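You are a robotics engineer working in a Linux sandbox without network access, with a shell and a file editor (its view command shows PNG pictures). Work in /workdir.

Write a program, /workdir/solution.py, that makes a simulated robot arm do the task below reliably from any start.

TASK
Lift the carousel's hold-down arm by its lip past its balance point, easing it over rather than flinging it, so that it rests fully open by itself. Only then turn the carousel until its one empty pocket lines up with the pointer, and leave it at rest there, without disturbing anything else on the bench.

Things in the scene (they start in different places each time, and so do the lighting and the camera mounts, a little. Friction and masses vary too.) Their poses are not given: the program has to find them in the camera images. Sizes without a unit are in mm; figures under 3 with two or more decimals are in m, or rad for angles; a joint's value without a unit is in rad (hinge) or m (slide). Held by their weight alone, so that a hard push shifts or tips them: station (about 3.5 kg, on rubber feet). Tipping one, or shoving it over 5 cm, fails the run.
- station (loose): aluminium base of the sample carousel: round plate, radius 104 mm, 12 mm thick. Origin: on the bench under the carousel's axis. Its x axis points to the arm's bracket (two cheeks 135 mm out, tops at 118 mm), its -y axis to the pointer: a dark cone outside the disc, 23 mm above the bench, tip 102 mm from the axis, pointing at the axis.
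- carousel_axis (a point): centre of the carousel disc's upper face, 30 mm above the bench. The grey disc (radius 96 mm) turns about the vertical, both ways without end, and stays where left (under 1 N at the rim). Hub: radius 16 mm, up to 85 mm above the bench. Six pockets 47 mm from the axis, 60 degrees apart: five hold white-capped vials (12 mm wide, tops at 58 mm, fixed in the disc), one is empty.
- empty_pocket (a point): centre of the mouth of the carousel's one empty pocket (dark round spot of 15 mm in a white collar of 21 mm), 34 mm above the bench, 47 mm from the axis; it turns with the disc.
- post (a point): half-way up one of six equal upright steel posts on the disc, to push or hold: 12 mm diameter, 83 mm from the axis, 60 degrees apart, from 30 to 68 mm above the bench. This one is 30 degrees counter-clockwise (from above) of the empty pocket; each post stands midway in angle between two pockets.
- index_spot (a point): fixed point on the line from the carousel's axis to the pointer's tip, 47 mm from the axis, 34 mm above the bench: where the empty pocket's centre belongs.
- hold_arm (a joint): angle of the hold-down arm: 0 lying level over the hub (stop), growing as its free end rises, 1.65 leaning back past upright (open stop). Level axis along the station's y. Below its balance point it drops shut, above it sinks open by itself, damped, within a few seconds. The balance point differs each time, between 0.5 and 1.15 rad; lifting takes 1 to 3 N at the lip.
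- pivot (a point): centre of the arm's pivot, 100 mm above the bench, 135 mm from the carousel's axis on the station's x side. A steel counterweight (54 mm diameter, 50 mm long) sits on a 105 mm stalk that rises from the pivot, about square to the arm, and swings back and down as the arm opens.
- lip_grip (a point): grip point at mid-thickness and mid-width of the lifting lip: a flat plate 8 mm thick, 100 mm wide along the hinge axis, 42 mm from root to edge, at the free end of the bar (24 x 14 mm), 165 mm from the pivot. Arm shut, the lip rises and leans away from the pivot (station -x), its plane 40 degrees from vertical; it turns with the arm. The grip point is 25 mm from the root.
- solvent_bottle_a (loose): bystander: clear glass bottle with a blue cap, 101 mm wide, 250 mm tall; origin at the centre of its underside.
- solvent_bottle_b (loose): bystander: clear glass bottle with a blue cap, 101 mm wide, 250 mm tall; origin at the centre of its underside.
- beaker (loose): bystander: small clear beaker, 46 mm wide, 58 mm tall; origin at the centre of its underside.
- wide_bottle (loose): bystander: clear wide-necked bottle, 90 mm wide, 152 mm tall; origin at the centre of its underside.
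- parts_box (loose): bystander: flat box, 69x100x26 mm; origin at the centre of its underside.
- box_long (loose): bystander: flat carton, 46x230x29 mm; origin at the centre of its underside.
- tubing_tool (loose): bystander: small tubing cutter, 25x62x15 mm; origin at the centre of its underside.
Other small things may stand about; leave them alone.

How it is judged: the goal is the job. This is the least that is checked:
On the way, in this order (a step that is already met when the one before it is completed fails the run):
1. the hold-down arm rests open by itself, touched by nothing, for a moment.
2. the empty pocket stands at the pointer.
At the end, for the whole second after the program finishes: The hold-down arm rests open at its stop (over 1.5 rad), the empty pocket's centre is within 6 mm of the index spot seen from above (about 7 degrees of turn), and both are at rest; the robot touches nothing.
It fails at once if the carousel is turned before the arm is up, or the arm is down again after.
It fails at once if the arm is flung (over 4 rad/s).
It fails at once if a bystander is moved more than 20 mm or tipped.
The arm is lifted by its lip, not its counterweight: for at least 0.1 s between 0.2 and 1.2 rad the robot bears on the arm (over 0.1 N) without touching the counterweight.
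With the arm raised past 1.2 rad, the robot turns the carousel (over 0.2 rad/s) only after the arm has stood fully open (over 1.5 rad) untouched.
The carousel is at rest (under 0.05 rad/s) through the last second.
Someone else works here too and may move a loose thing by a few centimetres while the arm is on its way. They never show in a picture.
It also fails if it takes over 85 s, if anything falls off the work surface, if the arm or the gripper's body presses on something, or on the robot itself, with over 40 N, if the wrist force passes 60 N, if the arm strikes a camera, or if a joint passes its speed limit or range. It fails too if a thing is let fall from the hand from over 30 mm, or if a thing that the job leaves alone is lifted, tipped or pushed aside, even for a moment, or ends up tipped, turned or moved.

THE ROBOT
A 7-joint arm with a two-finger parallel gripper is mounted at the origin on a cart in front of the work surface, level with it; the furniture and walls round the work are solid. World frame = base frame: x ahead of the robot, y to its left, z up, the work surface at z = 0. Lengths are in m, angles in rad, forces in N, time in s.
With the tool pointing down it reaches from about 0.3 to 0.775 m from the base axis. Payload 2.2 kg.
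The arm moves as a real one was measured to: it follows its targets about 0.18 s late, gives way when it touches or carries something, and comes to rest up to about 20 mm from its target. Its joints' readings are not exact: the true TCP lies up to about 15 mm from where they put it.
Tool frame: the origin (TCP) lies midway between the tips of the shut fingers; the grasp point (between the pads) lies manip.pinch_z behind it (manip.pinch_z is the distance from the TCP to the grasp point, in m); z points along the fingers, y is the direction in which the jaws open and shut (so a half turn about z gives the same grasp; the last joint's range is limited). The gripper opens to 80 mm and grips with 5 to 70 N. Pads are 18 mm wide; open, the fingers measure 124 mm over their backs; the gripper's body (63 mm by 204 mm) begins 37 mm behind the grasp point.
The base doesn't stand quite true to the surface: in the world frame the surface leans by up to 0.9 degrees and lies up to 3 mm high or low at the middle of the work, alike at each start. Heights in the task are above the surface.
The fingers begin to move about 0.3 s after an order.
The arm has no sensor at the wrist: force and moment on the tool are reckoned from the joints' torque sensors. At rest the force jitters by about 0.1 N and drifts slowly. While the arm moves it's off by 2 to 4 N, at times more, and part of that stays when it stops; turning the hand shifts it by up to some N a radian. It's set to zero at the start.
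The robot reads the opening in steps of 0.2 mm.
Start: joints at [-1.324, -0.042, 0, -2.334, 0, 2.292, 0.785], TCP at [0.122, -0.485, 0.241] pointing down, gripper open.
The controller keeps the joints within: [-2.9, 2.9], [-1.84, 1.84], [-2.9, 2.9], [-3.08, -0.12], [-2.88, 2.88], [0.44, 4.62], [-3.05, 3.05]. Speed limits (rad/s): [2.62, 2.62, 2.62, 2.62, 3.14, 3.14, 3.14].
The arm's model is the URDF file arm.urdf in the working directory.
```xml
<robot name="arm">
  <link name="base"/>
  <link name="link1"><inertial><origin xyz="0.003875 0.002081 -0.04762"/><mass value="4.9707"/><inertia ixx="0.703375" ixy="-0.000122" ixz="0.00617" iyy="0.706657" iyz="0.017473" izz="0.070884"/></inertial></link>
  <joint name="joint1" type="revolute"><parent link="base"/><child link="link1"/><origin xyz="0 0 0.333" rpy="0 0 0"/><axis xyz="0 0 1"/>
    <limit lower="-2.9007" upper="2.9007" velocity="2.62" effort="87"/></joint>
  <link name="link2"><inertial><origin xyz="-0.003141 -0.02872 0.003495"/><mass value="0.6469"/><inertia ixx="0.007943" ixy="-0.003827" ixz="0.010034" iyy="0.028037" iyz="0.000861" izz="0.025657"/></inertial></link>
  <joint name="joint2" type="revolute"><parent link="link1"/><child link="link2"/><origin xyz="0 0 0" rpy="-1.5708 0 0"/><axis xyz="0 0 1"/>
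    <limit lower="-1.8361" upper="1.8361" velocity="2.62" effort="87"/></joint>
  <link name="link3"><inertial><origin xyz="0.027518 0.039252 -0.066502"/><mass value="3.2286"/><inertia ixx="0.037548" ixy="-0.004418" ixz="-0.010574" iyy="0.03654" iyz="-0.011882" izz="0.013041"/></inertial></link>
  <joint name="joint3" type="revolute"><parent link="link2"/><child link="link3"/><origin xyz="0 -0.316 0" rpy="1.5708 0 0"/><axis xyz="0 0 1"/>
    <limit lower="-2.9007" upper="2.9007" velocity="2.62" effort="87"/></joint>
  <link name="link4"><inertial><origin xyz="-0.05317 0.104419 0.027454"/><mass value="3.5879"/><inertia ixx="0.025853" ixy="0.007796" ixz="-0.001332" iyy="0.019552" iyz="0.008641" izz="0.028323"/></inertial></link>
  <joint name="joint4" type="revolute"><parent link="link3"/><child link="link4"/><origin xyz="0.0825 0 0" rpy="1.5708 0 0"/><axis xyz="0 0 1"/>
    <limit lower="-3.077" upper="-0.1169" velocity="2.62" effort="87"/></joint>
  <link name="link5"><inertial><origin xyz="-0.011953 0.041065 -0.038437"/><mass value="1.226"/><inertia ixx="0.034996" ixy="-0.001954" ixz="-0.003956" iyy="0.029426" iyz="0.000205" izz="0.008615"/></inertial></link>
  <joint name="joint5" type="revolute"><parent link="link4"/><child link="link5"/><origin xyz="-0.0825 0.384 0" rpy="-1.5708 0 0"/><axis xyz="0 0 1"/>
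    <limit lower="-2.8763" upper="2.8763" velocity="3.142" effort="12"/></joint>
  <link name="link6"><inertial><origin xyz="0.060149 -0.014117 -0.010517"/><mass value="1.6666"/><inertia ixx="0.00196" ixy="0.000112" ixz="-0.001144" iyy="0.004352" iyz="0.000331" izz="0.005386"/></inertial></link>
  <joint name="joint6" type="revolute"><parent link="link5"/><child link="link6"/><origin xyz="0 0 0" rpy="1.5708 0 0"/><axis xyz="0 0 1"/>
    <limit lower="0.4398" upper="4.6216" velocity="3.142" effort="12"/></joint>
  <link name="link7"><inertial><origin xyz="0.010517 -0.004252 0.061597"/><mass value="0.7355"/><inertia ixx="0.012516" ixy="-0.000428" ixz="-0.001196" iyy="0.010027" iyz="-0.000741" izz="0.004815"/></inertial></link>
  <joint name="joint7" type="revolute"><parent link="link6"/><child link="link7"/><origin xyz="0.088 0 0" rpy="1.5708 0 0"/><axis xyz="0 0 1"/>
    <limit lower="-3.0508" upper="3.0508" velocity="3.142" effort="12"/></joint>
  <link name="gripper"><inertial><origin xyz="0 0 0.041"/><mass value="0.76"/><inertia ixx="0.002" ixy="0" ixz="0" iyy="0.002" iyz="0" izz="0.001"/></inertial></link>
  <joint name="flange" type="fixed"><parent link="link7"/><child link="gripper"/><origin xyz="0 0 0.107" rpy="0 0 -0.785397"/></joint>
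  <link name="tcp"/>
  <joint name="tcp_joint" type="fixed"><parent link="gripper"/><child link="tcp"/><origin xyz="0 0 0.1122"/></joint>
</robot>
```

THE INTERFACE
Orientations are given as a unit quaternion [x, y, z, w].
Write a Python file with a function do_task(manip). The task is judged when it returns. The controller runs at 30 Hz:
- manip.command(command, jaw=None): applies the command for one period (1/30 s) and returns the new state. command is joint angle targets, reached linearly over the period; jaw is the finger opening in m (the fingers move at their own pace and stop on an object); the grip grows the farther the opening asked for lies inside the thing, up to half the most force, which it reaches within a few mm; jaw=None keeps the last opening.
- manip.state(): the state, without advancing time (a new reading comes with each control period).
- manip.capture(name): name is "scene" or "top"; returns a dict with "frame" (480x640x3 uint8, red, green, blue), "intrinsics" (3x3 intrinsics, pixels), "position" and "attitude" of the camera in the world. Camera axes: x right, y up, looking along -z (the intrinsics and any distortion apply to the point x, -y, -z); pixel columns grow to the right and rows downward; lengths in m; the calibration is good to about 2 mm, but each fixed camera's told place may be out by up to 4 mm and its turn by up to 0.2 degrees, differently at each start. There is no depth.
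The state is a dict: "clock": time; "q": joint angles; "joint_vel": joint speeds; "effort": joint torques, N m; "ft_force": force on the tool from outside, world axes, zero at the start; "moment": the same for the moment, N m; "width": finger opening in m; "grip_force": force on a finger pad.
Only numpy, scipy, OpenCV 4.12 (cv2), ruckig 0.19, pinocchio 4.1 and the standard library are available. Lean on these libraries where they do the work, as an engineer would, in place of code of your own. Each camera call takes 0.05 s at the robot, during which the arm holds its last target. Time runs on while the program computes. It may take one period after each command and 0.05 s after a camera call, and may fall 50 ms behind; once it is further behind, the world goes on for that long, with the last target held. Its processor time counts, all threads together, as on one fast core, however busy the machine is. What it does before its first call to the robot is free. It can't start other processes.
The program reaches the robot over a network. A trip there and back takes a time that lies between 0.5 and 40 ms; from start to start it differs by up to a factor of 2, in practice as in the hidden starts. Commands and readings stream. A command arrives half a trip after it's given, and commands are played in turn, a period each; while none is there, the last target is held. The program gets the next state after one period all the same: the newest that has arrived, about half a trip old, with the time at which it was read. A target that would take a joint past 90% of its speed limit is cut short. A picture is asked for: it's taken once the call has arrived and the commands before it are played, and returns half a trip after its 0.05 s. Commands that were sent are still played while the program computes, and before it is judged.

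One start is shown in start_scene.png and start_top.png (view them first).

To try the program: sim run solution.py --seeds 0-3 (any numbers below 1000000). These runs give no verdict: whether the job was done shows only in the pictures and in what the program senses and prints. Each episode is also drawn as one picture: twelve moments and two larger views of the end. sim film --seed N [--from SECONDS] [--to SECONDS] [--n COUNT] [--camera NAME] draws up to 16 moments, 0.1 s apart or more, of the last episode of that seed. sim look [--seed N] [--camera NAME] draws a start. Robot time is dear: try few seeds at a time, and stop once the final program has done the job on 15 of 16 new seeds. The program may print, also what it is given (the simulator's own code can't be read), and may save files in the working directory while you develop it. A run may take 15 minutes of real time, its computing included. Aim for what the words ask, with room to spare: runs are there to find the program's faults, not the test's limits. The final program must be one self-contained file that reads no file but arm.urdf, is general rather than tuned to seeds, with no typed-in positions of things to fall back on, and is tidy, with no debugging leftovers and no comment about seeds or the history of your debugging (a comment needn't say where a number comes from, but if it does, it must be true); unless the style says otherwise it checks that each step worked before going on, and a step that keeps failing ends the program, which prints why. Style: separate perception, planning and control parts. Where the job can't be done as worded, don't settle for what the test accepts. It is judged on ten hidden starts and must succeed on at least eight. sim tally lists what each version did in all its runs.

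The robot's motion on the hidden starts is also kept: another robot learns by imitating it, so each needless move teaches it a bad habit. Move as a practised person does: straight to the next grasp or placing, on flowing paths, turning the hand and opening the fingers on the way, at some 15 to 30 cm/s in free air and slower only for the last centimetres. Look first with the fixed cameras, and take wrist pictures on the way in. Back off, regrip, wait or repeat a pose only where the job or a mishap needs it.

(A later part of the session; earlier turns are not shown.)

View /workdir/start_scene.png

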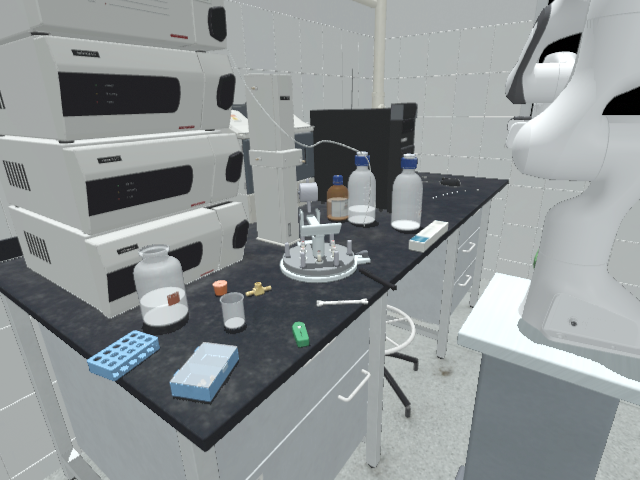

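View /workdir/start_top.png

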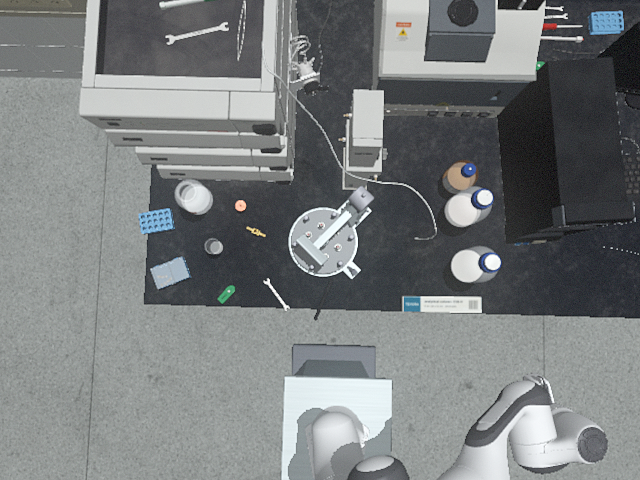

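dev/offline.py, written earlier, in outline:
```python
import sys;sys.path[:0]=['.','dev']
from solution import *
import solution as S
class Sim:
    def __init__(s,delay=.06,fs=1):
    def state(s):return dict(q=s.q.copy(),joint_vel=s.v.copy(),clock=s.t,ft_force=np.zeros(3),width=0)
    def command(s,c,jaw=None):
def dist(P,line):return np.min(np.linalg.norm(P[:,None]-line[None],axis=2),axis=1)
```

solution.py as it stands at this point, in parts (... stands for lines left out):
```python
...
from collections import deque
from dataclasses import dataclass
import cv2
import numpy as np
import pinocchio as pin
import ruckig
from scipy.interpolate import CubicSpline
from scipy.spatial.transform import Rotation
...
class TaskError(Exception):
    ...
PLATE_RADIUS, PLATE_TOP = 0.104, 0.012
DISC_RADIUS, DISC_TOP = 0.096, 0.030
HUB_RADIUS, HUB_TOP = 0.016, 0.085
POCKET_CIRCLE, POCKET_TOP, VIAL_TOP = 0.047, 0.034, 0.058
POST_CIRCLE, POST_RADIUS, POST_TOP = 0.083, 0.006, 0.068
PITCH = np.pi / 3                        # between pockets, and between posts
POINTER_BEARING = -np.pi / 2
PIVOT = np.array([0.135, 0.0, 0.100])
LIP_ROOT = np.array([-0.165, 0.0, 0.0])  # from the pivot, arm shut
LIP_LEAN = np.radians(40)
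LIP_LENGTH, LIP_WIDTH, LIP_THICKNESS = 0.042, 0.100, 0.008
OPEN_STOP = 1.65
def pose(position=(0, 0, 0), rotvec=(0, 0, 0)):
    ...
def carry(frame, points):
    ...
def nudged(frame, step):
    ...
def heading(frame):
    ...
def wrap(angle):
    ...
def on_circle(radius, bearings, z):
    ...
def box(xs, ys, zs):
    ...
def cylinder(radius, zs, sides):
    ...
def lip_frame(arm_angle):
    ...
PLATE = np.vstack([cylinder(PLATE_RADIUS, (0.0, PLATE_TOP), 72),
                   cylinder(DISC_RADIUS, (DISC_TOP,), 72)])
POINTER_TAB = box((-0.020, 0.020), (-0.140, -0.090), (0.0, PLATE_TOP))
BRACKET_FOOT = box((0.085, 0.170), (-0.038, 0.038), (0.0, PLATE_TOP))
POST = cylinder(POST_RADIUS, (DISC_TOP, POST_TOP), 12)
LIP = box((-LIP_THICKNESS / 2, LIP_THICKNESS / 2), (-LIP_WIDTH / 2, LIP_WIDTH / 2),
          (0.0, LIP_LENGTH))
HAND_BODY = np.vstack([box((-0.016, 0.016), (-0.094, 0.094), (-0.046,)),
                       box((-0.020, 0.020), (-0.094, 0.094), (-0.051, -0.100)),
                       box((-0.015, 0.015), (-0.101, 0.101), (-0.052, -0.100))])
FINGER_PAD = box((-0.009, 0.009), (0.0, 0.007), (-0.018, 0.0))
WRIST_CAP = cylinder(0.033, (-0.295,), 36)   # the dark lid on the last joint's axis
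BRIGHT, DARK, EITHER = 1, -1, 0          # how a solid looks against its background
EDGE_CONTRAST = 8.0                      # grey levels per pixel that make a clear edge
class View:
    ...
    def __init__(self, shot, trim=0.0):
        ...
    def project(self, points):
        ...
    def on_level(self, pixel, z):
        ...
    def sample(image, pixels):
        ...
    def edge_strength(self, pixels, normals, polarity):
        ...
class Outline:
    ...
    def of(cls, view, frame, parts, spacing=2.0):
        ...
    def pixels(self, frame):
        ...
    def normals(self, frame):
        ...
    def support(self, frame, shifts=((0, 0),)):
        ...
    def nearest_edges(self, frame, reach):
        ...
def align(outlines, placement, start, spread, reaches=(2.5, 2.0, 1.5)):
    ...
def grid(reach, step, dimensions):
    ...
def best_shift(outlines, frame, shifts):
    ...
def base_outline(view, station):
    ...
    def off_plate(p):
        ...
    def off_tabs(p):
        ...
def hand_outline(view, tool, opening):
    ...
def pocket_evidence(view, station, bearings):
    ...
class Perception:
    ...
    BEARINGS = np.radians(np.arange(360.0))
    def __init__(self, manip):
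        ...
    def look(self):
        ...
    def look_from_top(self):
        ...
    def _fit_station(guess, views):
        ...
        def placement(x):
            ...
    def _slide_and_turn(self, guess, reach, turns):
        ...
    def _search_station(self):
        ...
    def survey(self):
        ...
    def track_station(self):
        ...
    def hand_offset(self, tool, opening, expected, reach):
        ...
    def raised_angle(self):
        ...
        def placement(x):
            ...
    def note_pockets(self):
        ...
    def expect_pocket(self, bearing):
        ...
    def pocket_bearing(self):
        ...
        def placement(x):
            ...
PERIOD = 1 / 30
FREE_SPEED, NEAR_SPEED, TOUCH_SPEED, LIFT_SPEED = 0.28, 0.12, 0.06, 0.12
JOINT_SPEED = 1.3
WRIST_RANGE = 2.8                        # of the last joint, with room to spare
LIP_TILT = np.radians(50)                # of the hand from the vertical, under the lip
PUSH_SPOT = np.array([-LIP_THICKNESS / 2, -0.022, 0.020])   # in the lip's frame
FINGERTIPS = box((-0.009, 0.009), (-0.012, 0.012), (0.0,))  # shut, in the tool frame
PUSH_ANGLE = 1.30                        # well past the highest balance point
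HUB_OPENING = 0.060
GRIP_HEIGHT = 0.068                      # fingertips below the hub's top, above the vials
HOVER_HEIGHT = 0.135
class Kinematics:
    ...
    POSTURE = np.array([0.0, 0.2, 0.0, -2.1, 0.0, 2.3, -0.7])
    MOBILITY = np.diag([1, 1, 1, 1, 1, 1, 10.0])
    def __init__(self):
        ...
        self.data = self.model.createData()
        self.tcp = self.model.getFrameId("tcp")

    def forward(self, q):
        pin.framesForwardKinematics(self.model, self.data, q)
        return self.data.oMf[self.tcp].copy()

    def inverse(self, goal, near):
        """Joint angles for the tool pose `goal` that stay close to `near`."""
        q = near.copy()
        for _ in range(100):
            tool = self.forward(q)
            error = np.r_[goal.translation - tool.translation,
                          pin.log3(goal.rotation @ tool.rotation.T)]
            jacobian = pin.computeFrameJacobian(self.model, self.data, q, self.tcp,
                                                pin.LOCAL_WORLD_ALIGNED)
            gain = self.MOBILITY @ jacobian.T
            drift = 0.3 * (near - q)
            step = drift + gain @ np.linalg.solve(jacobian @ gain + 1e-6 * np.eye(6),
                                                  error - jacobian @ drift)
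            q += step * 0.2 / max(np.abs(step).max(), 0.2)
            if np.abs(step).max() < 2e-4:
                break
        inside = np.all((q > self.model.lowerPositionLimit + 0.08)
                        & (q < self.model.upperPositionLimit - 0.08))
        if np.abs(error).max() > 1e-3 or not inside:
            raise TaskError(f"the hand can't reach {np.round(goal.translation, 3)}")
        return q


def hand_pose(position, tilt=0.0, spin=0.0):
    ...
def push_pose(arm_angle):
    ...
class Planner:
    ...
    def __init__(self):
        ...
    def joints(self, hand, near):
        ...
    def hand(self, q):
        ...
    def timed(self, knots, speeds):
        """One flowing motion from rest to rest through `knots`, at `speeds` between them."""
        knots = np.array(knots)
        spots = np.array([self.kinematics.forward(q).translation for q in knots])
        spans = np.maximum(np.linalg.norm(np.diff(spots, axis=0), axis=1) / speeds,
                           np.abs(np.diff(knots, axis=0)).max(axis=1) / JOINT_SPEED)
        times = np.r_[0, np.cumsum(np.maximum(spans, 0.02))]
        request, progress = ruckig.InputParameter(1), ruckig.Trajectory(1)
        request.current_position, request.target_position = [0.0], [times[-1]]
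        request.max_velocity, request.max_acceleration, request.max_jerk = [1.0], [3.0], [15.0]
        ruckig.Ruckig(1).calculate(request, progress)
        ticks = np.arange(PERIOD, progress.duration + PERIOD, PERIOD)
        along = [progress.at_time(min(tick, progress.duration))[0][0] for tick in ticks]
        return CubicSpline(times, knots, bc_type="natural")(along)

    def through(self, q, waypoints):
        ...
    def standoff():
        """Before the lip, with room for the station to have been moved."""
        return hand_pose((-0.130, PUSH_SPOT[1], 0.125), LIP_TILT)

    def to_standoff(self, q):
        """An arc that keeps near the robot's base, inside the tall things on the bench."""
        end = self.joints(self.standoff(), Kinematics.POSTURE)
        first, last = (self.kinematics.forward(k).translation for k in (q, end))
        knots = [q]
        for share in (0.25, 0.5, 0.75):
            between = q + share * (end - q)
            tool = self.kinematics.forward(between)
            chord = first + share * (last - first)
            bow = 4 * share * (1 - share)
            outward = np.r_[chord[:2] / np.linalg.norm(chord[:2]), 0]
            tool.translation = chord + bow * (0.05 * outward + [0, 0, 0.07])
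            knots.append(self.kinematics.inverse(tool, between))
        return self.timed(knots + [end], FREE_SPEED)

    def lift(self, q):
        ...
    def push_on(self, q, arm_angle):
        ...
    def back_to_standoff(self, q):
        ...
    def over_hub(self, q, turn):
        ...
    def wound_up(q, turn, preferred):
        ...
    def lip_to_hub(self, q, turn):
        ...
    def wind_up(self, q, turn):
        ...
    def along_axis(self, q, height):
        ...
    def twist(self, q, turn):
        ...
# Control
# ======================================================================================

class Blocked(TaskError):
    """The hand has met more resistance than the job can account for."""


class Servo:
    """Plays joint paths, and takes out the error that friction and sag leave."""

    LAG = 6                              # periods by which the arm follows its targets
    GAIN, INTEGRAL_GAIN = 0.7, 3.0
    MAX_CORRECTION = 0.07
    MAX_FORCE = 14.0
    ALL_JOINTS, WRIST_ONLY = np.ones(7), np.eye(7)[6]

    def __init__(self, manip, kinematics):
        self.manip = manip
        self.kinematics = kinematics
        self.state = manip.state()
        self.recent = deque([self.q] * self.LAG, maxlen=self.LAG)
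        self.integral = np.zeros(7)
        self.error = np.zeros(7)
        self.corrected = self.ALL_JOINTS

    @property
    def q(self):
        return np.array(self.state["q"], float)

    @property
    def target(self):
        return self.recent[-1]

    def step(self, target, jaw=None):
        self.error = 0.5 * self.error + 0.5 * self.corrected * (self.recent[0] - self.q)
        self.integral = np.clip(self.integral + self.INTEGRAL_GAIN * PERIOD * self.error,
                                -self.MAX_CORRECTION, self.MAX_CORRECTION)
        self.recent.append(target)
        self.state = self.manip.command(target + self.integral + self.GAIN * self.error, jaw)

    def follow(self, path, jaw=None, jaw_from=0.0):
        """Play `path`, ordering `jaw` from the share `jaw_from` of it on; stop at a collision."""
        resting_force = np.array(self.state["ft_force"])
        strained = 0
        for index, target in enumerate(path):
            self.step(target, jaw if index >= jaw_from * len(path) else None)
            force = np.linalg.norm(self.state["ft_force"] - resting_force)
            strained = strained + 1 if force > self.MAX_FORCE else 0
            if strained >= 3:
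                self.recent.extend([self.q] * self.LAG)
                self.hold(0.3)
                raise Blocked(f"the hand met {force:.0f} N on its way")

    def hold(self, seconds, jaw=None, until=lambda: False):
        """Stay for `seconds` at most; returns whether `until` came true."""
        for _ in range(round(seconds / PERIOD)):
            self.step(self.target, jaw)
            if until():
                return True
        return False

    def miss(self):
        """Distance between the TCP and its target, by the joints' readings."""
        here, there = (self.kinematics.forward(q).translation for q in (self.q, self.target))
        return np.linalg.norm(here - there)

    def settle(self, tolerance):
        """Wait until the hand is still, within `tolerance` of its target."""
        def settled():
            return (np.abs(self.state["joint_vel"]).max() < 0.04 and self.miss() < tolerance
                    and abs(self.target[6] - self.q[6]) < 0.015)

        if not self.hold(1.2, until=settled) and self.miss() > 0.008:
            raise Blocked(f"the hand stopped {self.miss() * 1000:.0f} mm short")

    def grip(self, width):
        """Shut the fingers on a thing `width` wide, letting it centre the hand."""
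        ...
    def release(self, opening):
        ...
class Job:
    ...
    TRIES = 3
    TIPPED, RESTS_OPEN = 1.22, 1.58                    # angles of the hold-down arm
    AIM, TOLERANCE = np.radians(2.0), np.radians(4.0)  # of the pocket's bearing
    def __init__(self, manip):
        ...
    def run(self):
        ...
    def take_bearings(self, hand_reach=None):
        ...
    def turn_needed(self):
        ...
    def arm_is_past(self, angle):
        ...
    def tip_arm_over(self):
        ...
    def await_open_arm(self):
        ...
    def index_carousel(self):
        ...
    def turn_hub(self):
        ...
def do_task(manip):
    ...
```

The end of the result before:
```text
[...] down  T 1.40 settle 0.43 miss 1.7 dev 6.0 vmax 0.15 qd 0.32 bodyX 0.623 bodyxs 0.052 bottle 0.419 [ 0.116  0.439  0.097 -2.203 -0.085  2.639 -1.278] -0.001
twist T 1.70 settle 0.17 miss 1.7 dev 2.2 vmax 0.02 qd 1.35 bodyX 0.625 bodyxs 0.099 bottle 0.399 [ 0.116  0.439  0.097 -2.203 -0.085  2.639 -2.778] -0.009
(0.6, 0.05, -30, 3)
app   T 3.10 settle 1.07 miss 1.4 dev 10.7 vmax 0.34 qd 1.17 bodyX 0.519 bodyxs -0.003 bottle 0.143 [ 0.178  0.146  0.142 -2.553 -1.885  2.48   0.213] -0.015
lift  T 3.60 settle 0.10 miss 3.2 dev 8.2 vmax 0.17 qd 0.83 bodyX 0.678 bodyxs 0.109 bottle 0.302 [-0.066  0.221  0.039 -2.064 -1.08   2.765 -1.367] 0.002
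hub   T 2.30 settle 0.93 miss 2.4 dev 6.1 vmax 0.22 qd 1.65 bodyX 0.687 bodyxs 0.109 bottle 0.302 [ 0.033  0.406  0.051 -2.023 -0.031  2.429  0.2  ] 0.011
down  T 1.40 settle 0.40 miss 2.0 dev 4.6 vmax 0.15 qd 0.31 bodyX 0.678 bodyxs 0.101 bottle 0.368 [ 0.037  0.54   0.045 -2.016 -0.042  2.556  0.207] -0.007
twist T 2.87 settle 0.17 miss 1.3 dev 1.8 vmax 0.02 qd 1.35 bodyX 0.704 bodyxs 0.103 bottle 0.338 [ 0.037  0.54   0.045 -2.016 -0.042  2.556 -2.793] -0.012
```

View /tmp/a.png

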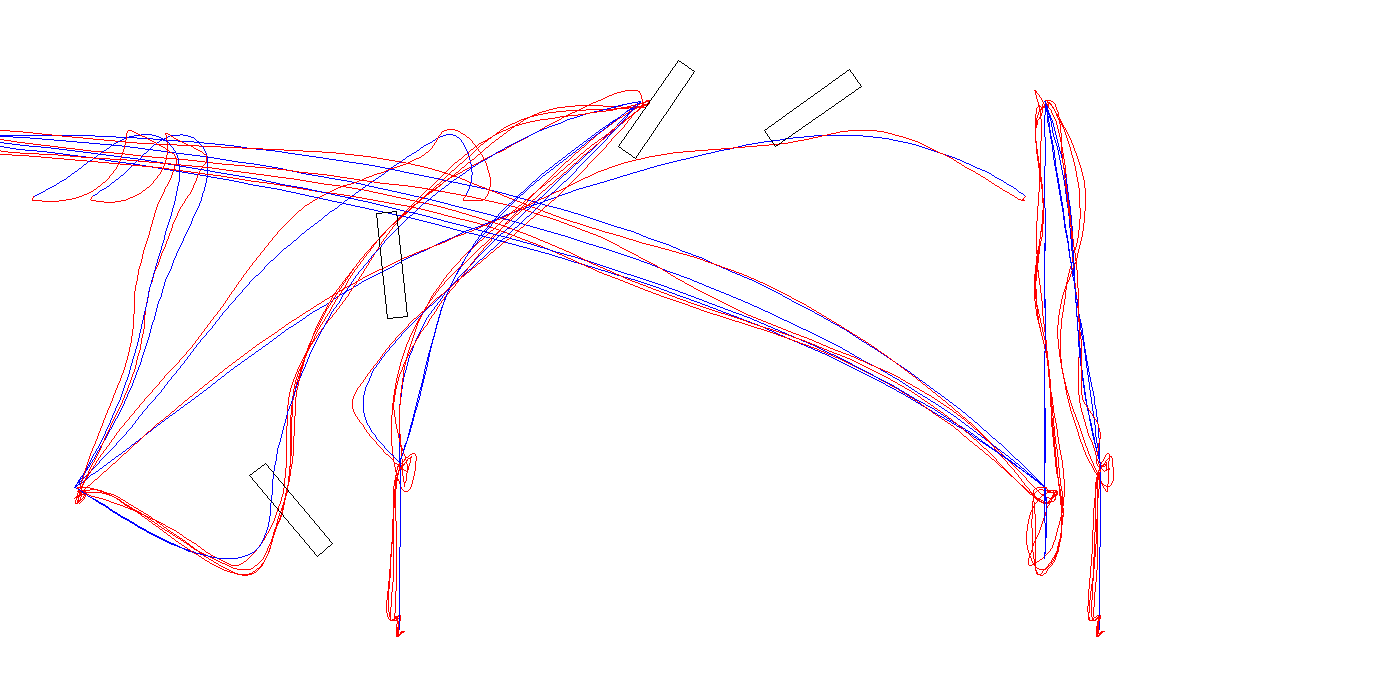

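```bash
cd /workdir; python - <<'E'
t=open('solution.py').read()
a=t.index('class Servo:');b=t.index('    def hold(self')
t=t[:a]+'''class Servo:
    """Plays joint paths on the soft arm.

    The arm acts like springs and dampers in its joints and at its tool, with dry friction;
    the figures are fitted to a logged motion. Targets are set ahead by the stretch that
    a motion needs, and feedback takes out the rest.
    """

    STIFFNESS = np.diag([34.0, 26, 50, 18, 18.5, 25.5, 4]), np.diag([375.0] * 3 + [12] * 3)
    DAMPING = np.diag([3.3, 5.1, 5.4, 4.8, 1.5, 2.2, 0.36]), np.diag([36.0] * 3 + [1.55] * 3)
    FRICTION = np.array([0.75, 1.0, 0.6, 0.75, 0.48, 0.55, 0.3])
    FLANGE = 0.11                        # the tool's spring acts this far behind the TCP
    DELAY = 3                            # periods from a command to the reading that shows it
    GAIN, INTEGRAL_GAIN, MAX_INTEGRAL = 0.6, 2.5, 0.06
    MAX_FORCE = 14.0
    ALL_JOINTS, WRIST_ONLY = np.ones(7), np.eye(7)[6]

    def __init__(self, manip, kinematics):
        self.manip = manip
        self.kinematics = kinematics
        self.state = manip.state()
        self.recent = deque([self.q] * self.DELAY, maxlen=self.DELAY)
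        self.friction, self.error, self.integral = np.zeros((3, 7))
        self.corrected = self.ALL_JOINTS

    @property
    def q(self):
        return np.array(self.state["q"], float)

    @property
    def target(self):
        return self.recent[-1]

    def stretch(self, target, speed):
        """How far ahead of `target` to aim, to pass it at `speed`."""
        jacobian = self.kinematics.jacobian(target, self.FLANGE)
        stiffness, damping = (joints + jacobian.T @ tool @ jacobian
                              for joints, tool in (self.STIFFNESS, self.DAMPING))
        self.friction += 0.6 * (self.FRICTION * np.tanh(speed / 0.02) - self.friction)
        return np.linalg.solve(stiffness, damping @ speed + self.friction)

    def step(self, target, jaw=None):
        self.error += 0.5 * (self.corrected * (self.recent[0] - self.q) - self.error)
        self.integral = np.clip(self.integral + self.INTEGRAL_GAIN * PERIOD * self.error,
                                -self.MAX_INTEGRAL, self.MAX_INTEGRAL)
        stretch = self.stretch(target, (target - self.target) / PERIOD)
        self.recent.append(target)
        self.state = self.manip.command(target + stretch + self.integral + self.GAIN * self.error,
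                                        jaw)

    def follow(self, path, jaw=None, jaw_from=0.0):
        """Play `path`, ordering `jaw` from the share `jaw_from` of it on; stop at a collision."""
        resting_force = np.array(self.state["ft_force"])
        strained = 0
        for index, target in enumerate(path):
            self.step(target, jaw if index >= jaw_from * len(path) else None)
            force = np.linalg.norm(self.state["ft_force"] - resting_force)
            strained = strained + 1 if force > self.MAX_FORCE else 0
            if strained >= 3:
                self.recent.extend([self.q] * self.DELAY)
                self.hold(0.3)
                raise Blocked(f"the hand met {force:.0f} N on its way")

'''+t[b:]
t=t.replace('''    def inverse(self, goal, near):''','''    def jacobian(self, q, behind=0.0):
        """In world axes, for the point `behind` the TCP on the tool's axis."""
        jacobian = pin.computeFrameJacobian(self.model, self.data, q, self.tcp,
                                            pin.LOCAL_WORLD_ALIGNED).copy()
        jacobian[:3] += pin.skew(behind * self.forward(q).rotation[:, 2]) @ jacobian[3:]
        return jacobian

    def inverse(self, goal, near):''').replace('''            jacobian = pin.computeFrameJacobian(self.model, self.data, q, self.tcp,
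                                                pin.LOCAL_WORLD_ALIGNED)
''','''            jacobian = self.jacobian(q)
''')
open('solution.py','w').write(t)
E
python dev/offline.py; cat > dev/clear.py <<'E'
from offline import *
from scipy.spatial import cKDTree
hb=np.vstack([box((-.03,.03),np.linspace(-.104,.104,15),(-.046,-.08,-.115)),box((-.01,.01),(-.06,0,.06),(0,-.02))])
parts=dict(lip=carry(lip_frame(0),box((0,),np.linspace(-.05,.05,9),(0,.02,.042))),cw=box((.11,.16,.2),(-.025,0,.025),(.18,.21,.245)),post=cylinder(.089,(.068,),40))
for x,y,yaw in((.54,-.01,-68),(.54,.05,-68),(.54,0,-45),(.54,.12,-30),(.58,0,-60)):
    pl=Planner();pl.station=pose((x,y,0),(0,0,np.radians(yaw)));path=pl.to_standoff(np.array([-1.324,-.042,0,-2.334,0,2.292,.785]))
    B=np.vstack([carry(pl.hand(q),hb[:-12]) for q in path]+[carry(pl.hand(q),FINGERTIPS) for q in path]);T=cKDTree(B);W=carry(pl.station,B)
    print(x,y,yaw,{k:T.query(v)[0].min().round(3) for k,v in parts.items()},np.hypot(W[:,0]-.51,W[:,1]+.38).min(),path.min(0),path.max(0))
E
python dev/clear.py
```

View /tmp/a.png

```text
(0.57, 0, -65, 3.0)
app   T 3.17 settle 0.57 miss 3.7 dev 6.6 vmax 0.36 qd 0.86 bodyX 0.580 bodyxs 0.287 bottle 0.133 [ 0.394  0.313  0.072 -2.295 -1.164  2.128  0.143] -0.001
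lift  T 3.60 settle 0.03 miss 2.8 dev 4.5 vmax 0.17 qd 0.58 bodyX 0.657 bodyxs 0.108 bottle 0.239 [ 0.115  0.092 -0.149 -2.178 -0.995  2.368 -0.981] 0.0
hub   T 1.87 settle 0.03 miss 3.7 dev 4.2 vmax 0.23 qd 1.51 bodyX 0.666 bodyxs 0.108 bottle 0.240 [-0.008  0.329  0.008 -2.148 -0.004  2.476  0.2  ] -0.007
down  T 1.40 settle 0.03 miss 2.0 dev 3.7 vmax 0.16 qd 0.33 bodyX 0.642 bodyxs 0.104 bottle 0.306 [-0.007  0.471  0.007 -2.141 -0.006  2.613  0.201] -0.004
twist T 2.87 settle 0.03 miss 0.7 dev 1.9 vmax 0.00 qd 1.37 bodyX 0.672 bodyxs 0.102 bottle 0.282 [-0.007  0.471  0.007 -2.141 -0.006  2.613 -2.799] 0.006
(0.57, 0, -45, -2)
app   T 3.03 settle 0.50 miss 3.6 dev 6.1 vmax 0.36 qd 1.04 bodyX 0.527 bodyxs 0.096 bottle 0.139 [ 0.226  0.144  0.131 -2.558 -1.6    2.354  0.194] 0.005
lift  T 3.60 settle 0.03 miss 2.7 dev 6.1 vmax 0.17 qd 0.73 bodyX 0.655 bodyxs 0.108 bottle 0.237 [-0.032  0.115 -0.065 -2.182 -1.098  2.651 -1.193] 0.001
hub   T 1.50 settle 0.53 miss 3.4 dev 11.1 vmax 0.22 qd 1.31 bodyX 0.658 bodyxs 0.108 bottle 0.237 [-0.013  0.329  0.013 -2.148 -0.007  2.476 -1.566] -0.003
down  T 1.40 settle 0.03 miss 0.6 dev 3.6 vmax 0.16 qd 0.32 bodyX 0.654 bodyxs 0.021 bottle 0.297 [-0.012  0.471  0.012 -2.141 -0.01   2.613 -1.564] 0.0
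twist T 2.10 settle 0.03 miss 0.3 dev 1.1 vmax 0.00 qd 1.32 bodyX 0.673 bodyxs 0.102 bottle 0.292 [-0.012  0.471  0.012 -2.141 -0.01   2.613  0.436] -0.004
(0.54, 0.12, -25, 1.5)
app   T 3.20 settle 0.43 miss 3.7 dev 6.5 vmax 0.36 qd 1.26 bodyX 0.466 bodyxs 0.011 bottle 0.179 [ 0.272  0.063  0.251 -2.672 -1.805  2.428  0.251] 0.008
lift  T 3.60 settle 0.03 miss 2.6 dev 6.7 vmax 0.16 qd 0.80 bodyX 0.614 bodyxs 0.108 bottle 0.360 [ 0.043  0.088  0.054 -2.23  -1.153  2.756 -1.259] 0.002
hub   T 1.47 settle 0.57 miss 3.9 dev 12.0 vmax 0.23 qd 1.22 bodyX 0.630 bodyxs 0.108 bottle 0.360 [ 0.105  0.291  0.112 -2.21  -0.054  2.499 -1.3  ] 0.004
down  T 1.40 settle 0.03 miss 1.2 dev 4.0 vmax 0.15 qd 0.33 bodyX 0.625 bodyxs 0.054 bottle 0.419 [ 0.116  0.439  0.097 -2.203 -0.085  2.639 -1.278] -0.013
twist T 1.70 settle 0.03 miss 0.2 dev 1.5 vmax 0.01 qd 1.37 bodyX 0.624 bodyxs 0.098 bottle 0.399 [ 0.116  0.439  0.097 -2.203 -0.085  2.639 -2.778] 0.004
(0.6, 0.05, -30, 3)
app   T 3.10 settle 0.47 miss 3.5 dev 6.1 vmax 0.37 qd 1.21 bodyX 0.523 bodyxs -0.002 bottle 0.143 [ 0.178  0.146  0.142 -2.553 -1.885  2.48   0.213] 0.007
lift  T 3.60 settle 0.03 miss 2.7 dev 6.7 vmax 0.17 qd 0.83 bodyX 0.678 bodyxs 0.108 bottle 0.302 [-0.066  0.221  0.039 -2.064 -1.08   2.765 -1.367] 0.002
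hub   T 2.30 settle 0.03 miss 2.2 dev 3.1 vmax 0.23 qd 1.67 bodyX 0.690 bodyxs 0.108 bottle 0.303 [ 0.033  0.406  0.051 -2.023 -0.031  2.429  0.2  ] -0.003
down  T 1.40 settle 0.07 miss 2.0 dev 3.4 vmax 0.16 qd 0.31 bodyX 0.678 bodyxs 0.101 bottle 0.369 [ 0.037  0.54   0.045 -2.016 -0.042  2.556  0.207] -0.01
twist T 2.87 settle 0.03 miss 0.4 dev 2.0 vmax 0.00 qd 1.36 bodyX 0.701 bodyxs 0.101 bottle 0.337 [ 0.037  0.54   0.045 -2.016 -0.042  2.556 -2.793] 0.005
0.54 -0.01 -68 {'lip': np.float64(0.033), 'cw': np.float64(0.05), 'post': np.float64(0.068)} 0.1244434771140887 [-1.324 -0.253 -0.008 -2.514 -1.129  2.024  0.182] [ 0.38   0.277  0.127 -2.334 -0.     2.292  0.785]
0.54 0.05 -68 {'lip': np.float64(0.031), 'cw': np.float64(0.044), 'post': np.float64(0.068)} 0.1390650560395629 [-1.324 -0.288 -0.01  -2.533 -1.034  1.971  0.18 ] [ 0.484  0.344  0.151 -2.24  -0.     2.292  0.785]
0.54 0 -45 {'lip': np.float64(0.046), 'cw': np.float64(0.115), 'post': np.float64(0.069)} 0.1401065118401652 [-1.324 -0.338  0.    -2.706 -1.593  2.153  0.221] [ 0.22   0.086  0.175 -2.334 -0.     2.345  0.785]
0.54 0.12 -30 {'lip': np.float64(0.052), 'cw': np.float64(0.149), 'post': np.float64(0.069)} 0.1685663476767447 [-1.324 -0.453  0.    -2.783 -1.666  2.164  0.22 ] [ 0.312  0.096  0.263 -2.334 -0.     2.368  0.785]
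0.58 0 -60 {'lip': np.float64(0.039), 'cw': np.float64(0.084), 'post': np.float64(0.069)} 0.11855505762827609 [-1.324 -0.248 -0.003 -2.512 -1.259  2.07   0.138] [ 0.362  0.285  0.123 -2.334 -0.     2.292  0.785]
```

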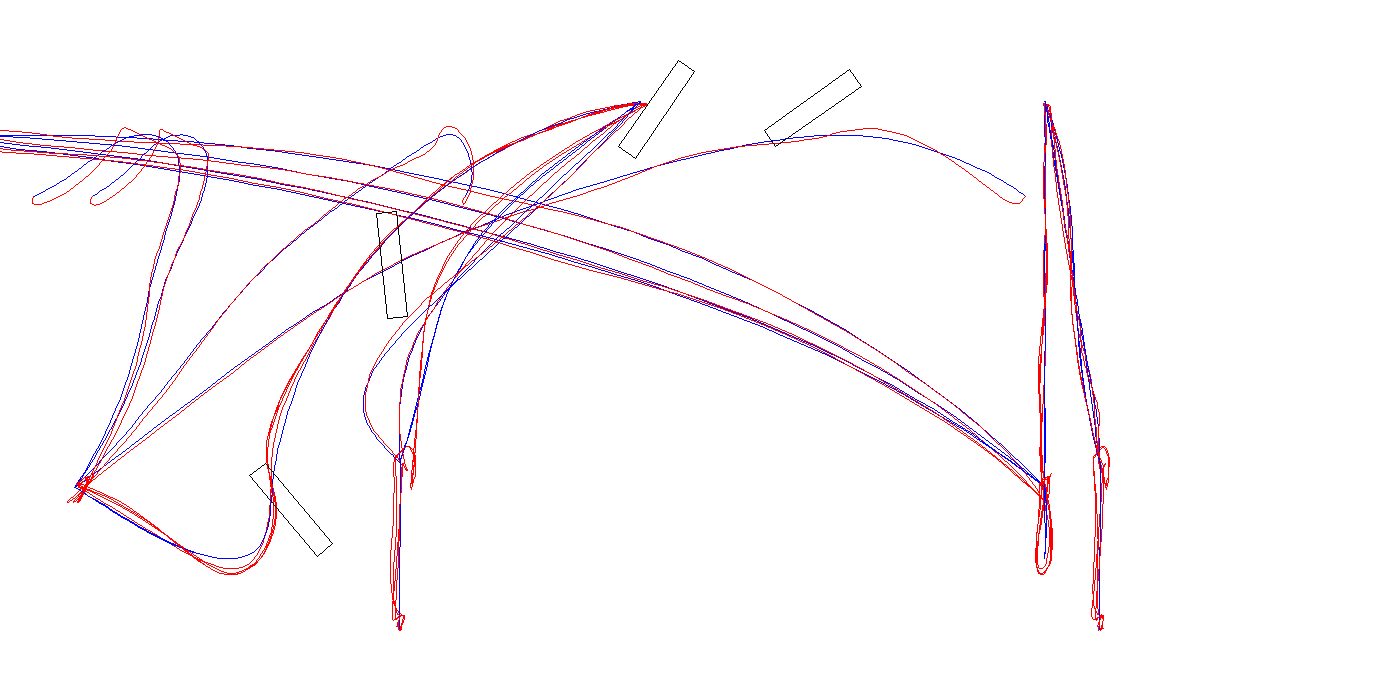

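```bash
cd /workdir; python - <<'E'
t=open('solution.py').read()
t=t.replace('''        for share in (0.25, 0.5, 0.75):''','''        for share, out, up in ((0.25, 0.035, 0.05), (0.5, 0.03, 0.10), (0.8, -0.015, 0.085)):''')
t=t.replace('''            bow = 4 * share * (1 - share)
''','').replace("chord + bow * (0.05 * outward + [0, 0, 0.07])","chord + out * outward + [0, 0, up]")
t=t.replace('''An arc that keeps near the robot's base, inside the tall things on the bench.''','''An arc that keeps inside the tall things on the bench and comes down late.''')
t=t.replace('''        return np.linalg.solve(stiffness, damping @ speed + self.friction)''','''        self.acceleration += 0.6 * ((speed - self.speed) / PERIOD - self.acceleration)
        self.speed = speed
        inertia = pin.crba(self.kinematics.model, self.kinematics.data, target)
        return np.linalg.solve(stiffness,
                               inertia @ self.acceleration + damping @ speed + self.friction)''')
t=t.replace("self.friction, self.error, self.integral = np.zeros((3, 7))","self.speed, self.acceleration, self.friction, self.error, self.integral = np.zeros((5, 7))")
t=t.replace('''                self.hold(0.3)
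''','''                self.speed = np.zeros(7)
                self.hold(0.3)
''')
t=t.replace("[1.0], [3.0], [15.0]","[1.0], [2.5], [10.0]")
t=t.replace("hand_pose((-0.130, PUSH_SPOT[1], 0.125)","hand_pose((-0.135, PUSH_SPOT[1], 0.125)")
open('solution.py','w').write(t)
E
python dev/offline.py | cut -c1-100; python dev/clear.py
cat > dev/mk.py <<'E'
t=open('solution.py').read()
t+='''

import pickle as _pk
class _Rec:
    def __init__(s,m):s.m=m;s.log=[];s.shots=[];s.pinch_z=m.pinch_z
    def state(s):return s.m.state()
    def command(s,q,jaw=None):
        st=s.m.command(q,jaw);s.log.append((np.array(q),jaw,st,s.job.servo.target,s.job.plan.hand(st['q']).translation.copy()));return st
    def capture(s,n):
        c=s.m.capture(n);s.shots.append((n,c,s.m.state()));return c
def _trace(cls,name,fmt,rec):
    f=getattr(cls,name)
    def g(self,*a,**k):
        r=f(self,*a,**k);print(f"{rec.state()['clock']:5.2f} {name} {fmt(self,r)}");return r
    setattr(cls,name,g)
def do_task(m):
    np.set_printoptions(precision=1,suppress=True)
    r=_Rec(m)
    st=lambda s,_:f"{s.station.translation[:2]*1e3} {np.degrees(heading(s.station)):.1f}"
    _trace(Perception,'survey',st,r);_trace(Perception,'track_station',st,r)
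    _trace(Perception,'hand_offset',lambda s,x:x*1e3,r);_trace(Perception,'raised_angle',lambda s,x:x and round(x,2),r)
    _trace(Job,'turn_needed',lambda s,x:round(np.degrees(x),1),r)
    _trace(Servo,'grip',lambda s,x:(x,s.state['width'],round(s.state['grip_force'],1),r.log[-1][4]*1e3),r)
    try:
        r.job=Job(r);r.job.run()
    except TaskError as e:print('Stopped',e)
    finally:
        n=f"data/run_{int(r.shots[0][1]['frame'].sum())}.pkl";print(n);_pk.dump(dict(log=r.log,shots=r.shots),open(n,'wb'))
'''
open('dev/traced.py','w').write(t)
E
cat > dev/go.sh <<'E'
cd /workdir; python dev/mk.py; sim run dev/traced.py --seeds $1 | tee /tmp/o
python - <<'X'
import re,os
for s,f in re.findall(r'seed (\d+):.*?(data/run_\d+.pkl)',open('/tmp/o').read(),re.S): os.rename(f,f'data/r{s}.pkl')
X
E
```

```text
(0.57, 0, -65, 3.0)
app   T 3.37 settle 0.03 miss 3.4 dev 5.0 vmax 0.30 qd 0.80 bodyX 0.573 bodyxs 0.287 bottle 0.150 [ 
lift  T 3.77 settle 0.03 miss 2.0 dev 3.4 vmax 0.13 qd 0.57 bodyX 0.656 bodyxs 0.104 bottle 0.243 [ 
hub   T 2.00 settle 0.03 miss 1.1 dev 1.2 vmax 0.21 qd 1.47 bodyX 0.665 bodyxs 0.104 bottle 0.243 [-
down  T 1.50 settle 0.03 miss 1.4 dev 1.4 vmax 0.12 qd 0.27 bodyX 0.640 bodyxs 0.102 bottle 0.306 [-
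twist T 2.97 settle 0.03 miss 0.5 dev 1.4 vmax 0.00 qd 1.33 bodyX 0.672 bodyxs 0.102 bottle 0.282 [-
(0.57, 0, -45, -2)
app   T 3.20 settle 0.03 miss 3.6 dev 5.0 vmax 0.30 qd 1.05 bodyX 0.511 bodyxs 0.091 bottle 0.160 [ 
lift  T 3.77 settle 0.03 miss 1.5 dev 3.6 vmax 0.14 qd 0.71 bodyX 0.653 bodyxs 0.104 bottle 0.239 [-
hub   T 1.60 settle 0.03 miss 1.9 dev 2.6 vmax 0.21 qd 1.28 bodyX 0.654 bodyxs 0.104 bottle 0.239 [-
down  T 1.50 settle 0.30 miss 2.0 dev 2.5 vmax 0.13 qd 0.26 bodyX 0.653 bodyxs 0.021 bottle 0.298 [-
twist T 2.20 settle 0.03 miss 0.2 dev 1.9 vmax 0.00 qd 1.31 bodyX 0.671 bodyxs 0.102 bottle 0.292 [-
(0.54, 0.12, -25, 1.5)
app   T 3.37 settle 0.03 miss 4.1 dev 5.0 vmax 0.31 qd 1.34 bodyX 0.429 bodyxs -0.011 bottle 0.197 [
lift  T 3.77 settle 0.03 miss 1.7 dev 4.1 vmax 0.14 qd 0.79 bodyX 0.611 bodyxs 0.104 bottle 0.362 [ 
hub   T 1.60 settle 0.03 miss 2.0 dev 3.1 vmax 0.20 qd 1.20 bodyX 0.624 bodyxs 0.104 bottle 0.361 [ 
down  T 1.50 settle 0.27 miss 1.9 dev 2.8 vmax 0.13 qd 0.27 bodyX 0.624 bodyxs 0.053 bottle 0.418 [ 
twist T 1.83 settle 0.03 miss 0.2 dev 1.9 vmax 0.01 qd 1.33 bodyX 0.621 bodyxs 0.098 bottle 0.398 [ 
(0.6, 0.05, -30, 3)
app   T 3.30 settle 0.03 miss 3.8 dev 4.9 vmax 0.30 qd 1.23 bodyX 0.499 bodyxs -0.024 bottle 0.161 [
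lift  T 3.77 settle 0.03 miss 1.0 dev 3.8 vmax 0.14 qd 0.82 bodyX 0.675 bodyxs 0.105 bottle 0.303 [-
hub   T 2.40 settle 0.03 miss 0.9 dev 1.6 vmax 0.21 qd 1.65 bodyX 0.690 bodyxs 0.105 bottle 0.303 [ 
down  T 1.50 settle 0.03 miss 1.6 dev 1.7 vmax 0.12 qd 0.24 bodyX 0.676 bodyxs 0.100 bottle 0.369 [ 
twist T 2.97 settle 0.03 miss 0.5 dev 1.5 vmax 0.00 qd 1.33 bodyX 0.702 bodyxs 0.102 bottle 0.337 [ 
0.54 -0.01 -68 {'lip': np.float64(0.063), 'cw': np.float64(0.106), 'post': np.float64(0.073)} 0.14236102250974747 [-1.324 -0.351 -0.009 -2.589 -1.121  1.934  0.181] [ 0.387  0.279  0.14  -2.334 -0.     2.292  0.785]
0.54 0.05 -68 {'lip': np.float64(0.061), 'cw': np.float64(0.098), 'post': np.float64(0.073)} 0.15535919859993805 [-1.324 -0.374 -0.011 -2.565 -1.027  1.887  0.183] [ 0.491  0.347  0.162 -2.236 -0.     2.292  0.785]
0.54 0 -45 {'lip': np.float64(0.07), 'cw': np.float64(0.169), 'post': np.float64(0.073)} 0.15774508839891704 [-1.324 -0.52   0.    -2.841 -1.582  2.076  0.088] [ 0.226  0.082  0.174 -2.334 -0.     2.339  0.785]
0.54 0.12 -30 {'lip': np.float64(0.071), 'cw': np.float64(0.203), 'post': np.float64(0.073)} 0.1832848800472004 [-1.324 -0.626  0.    -2.896 -1.656  2.07   0.069] [ 0.321  0.091  0.266 -2.334 -0.     2.363  0.785]
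0.58 0 -60 {'lip': np.float64(0.067), 'cw': np.float64(0.139), 'post': np.float64(0.073)} 0.13550096524887842 [-1.324 -0.342 -0.004 -2.589 -1.252  1.984  0.138] [ 0.368  0.285  0.133 -2.334 -0.     2.292  0.785]
```

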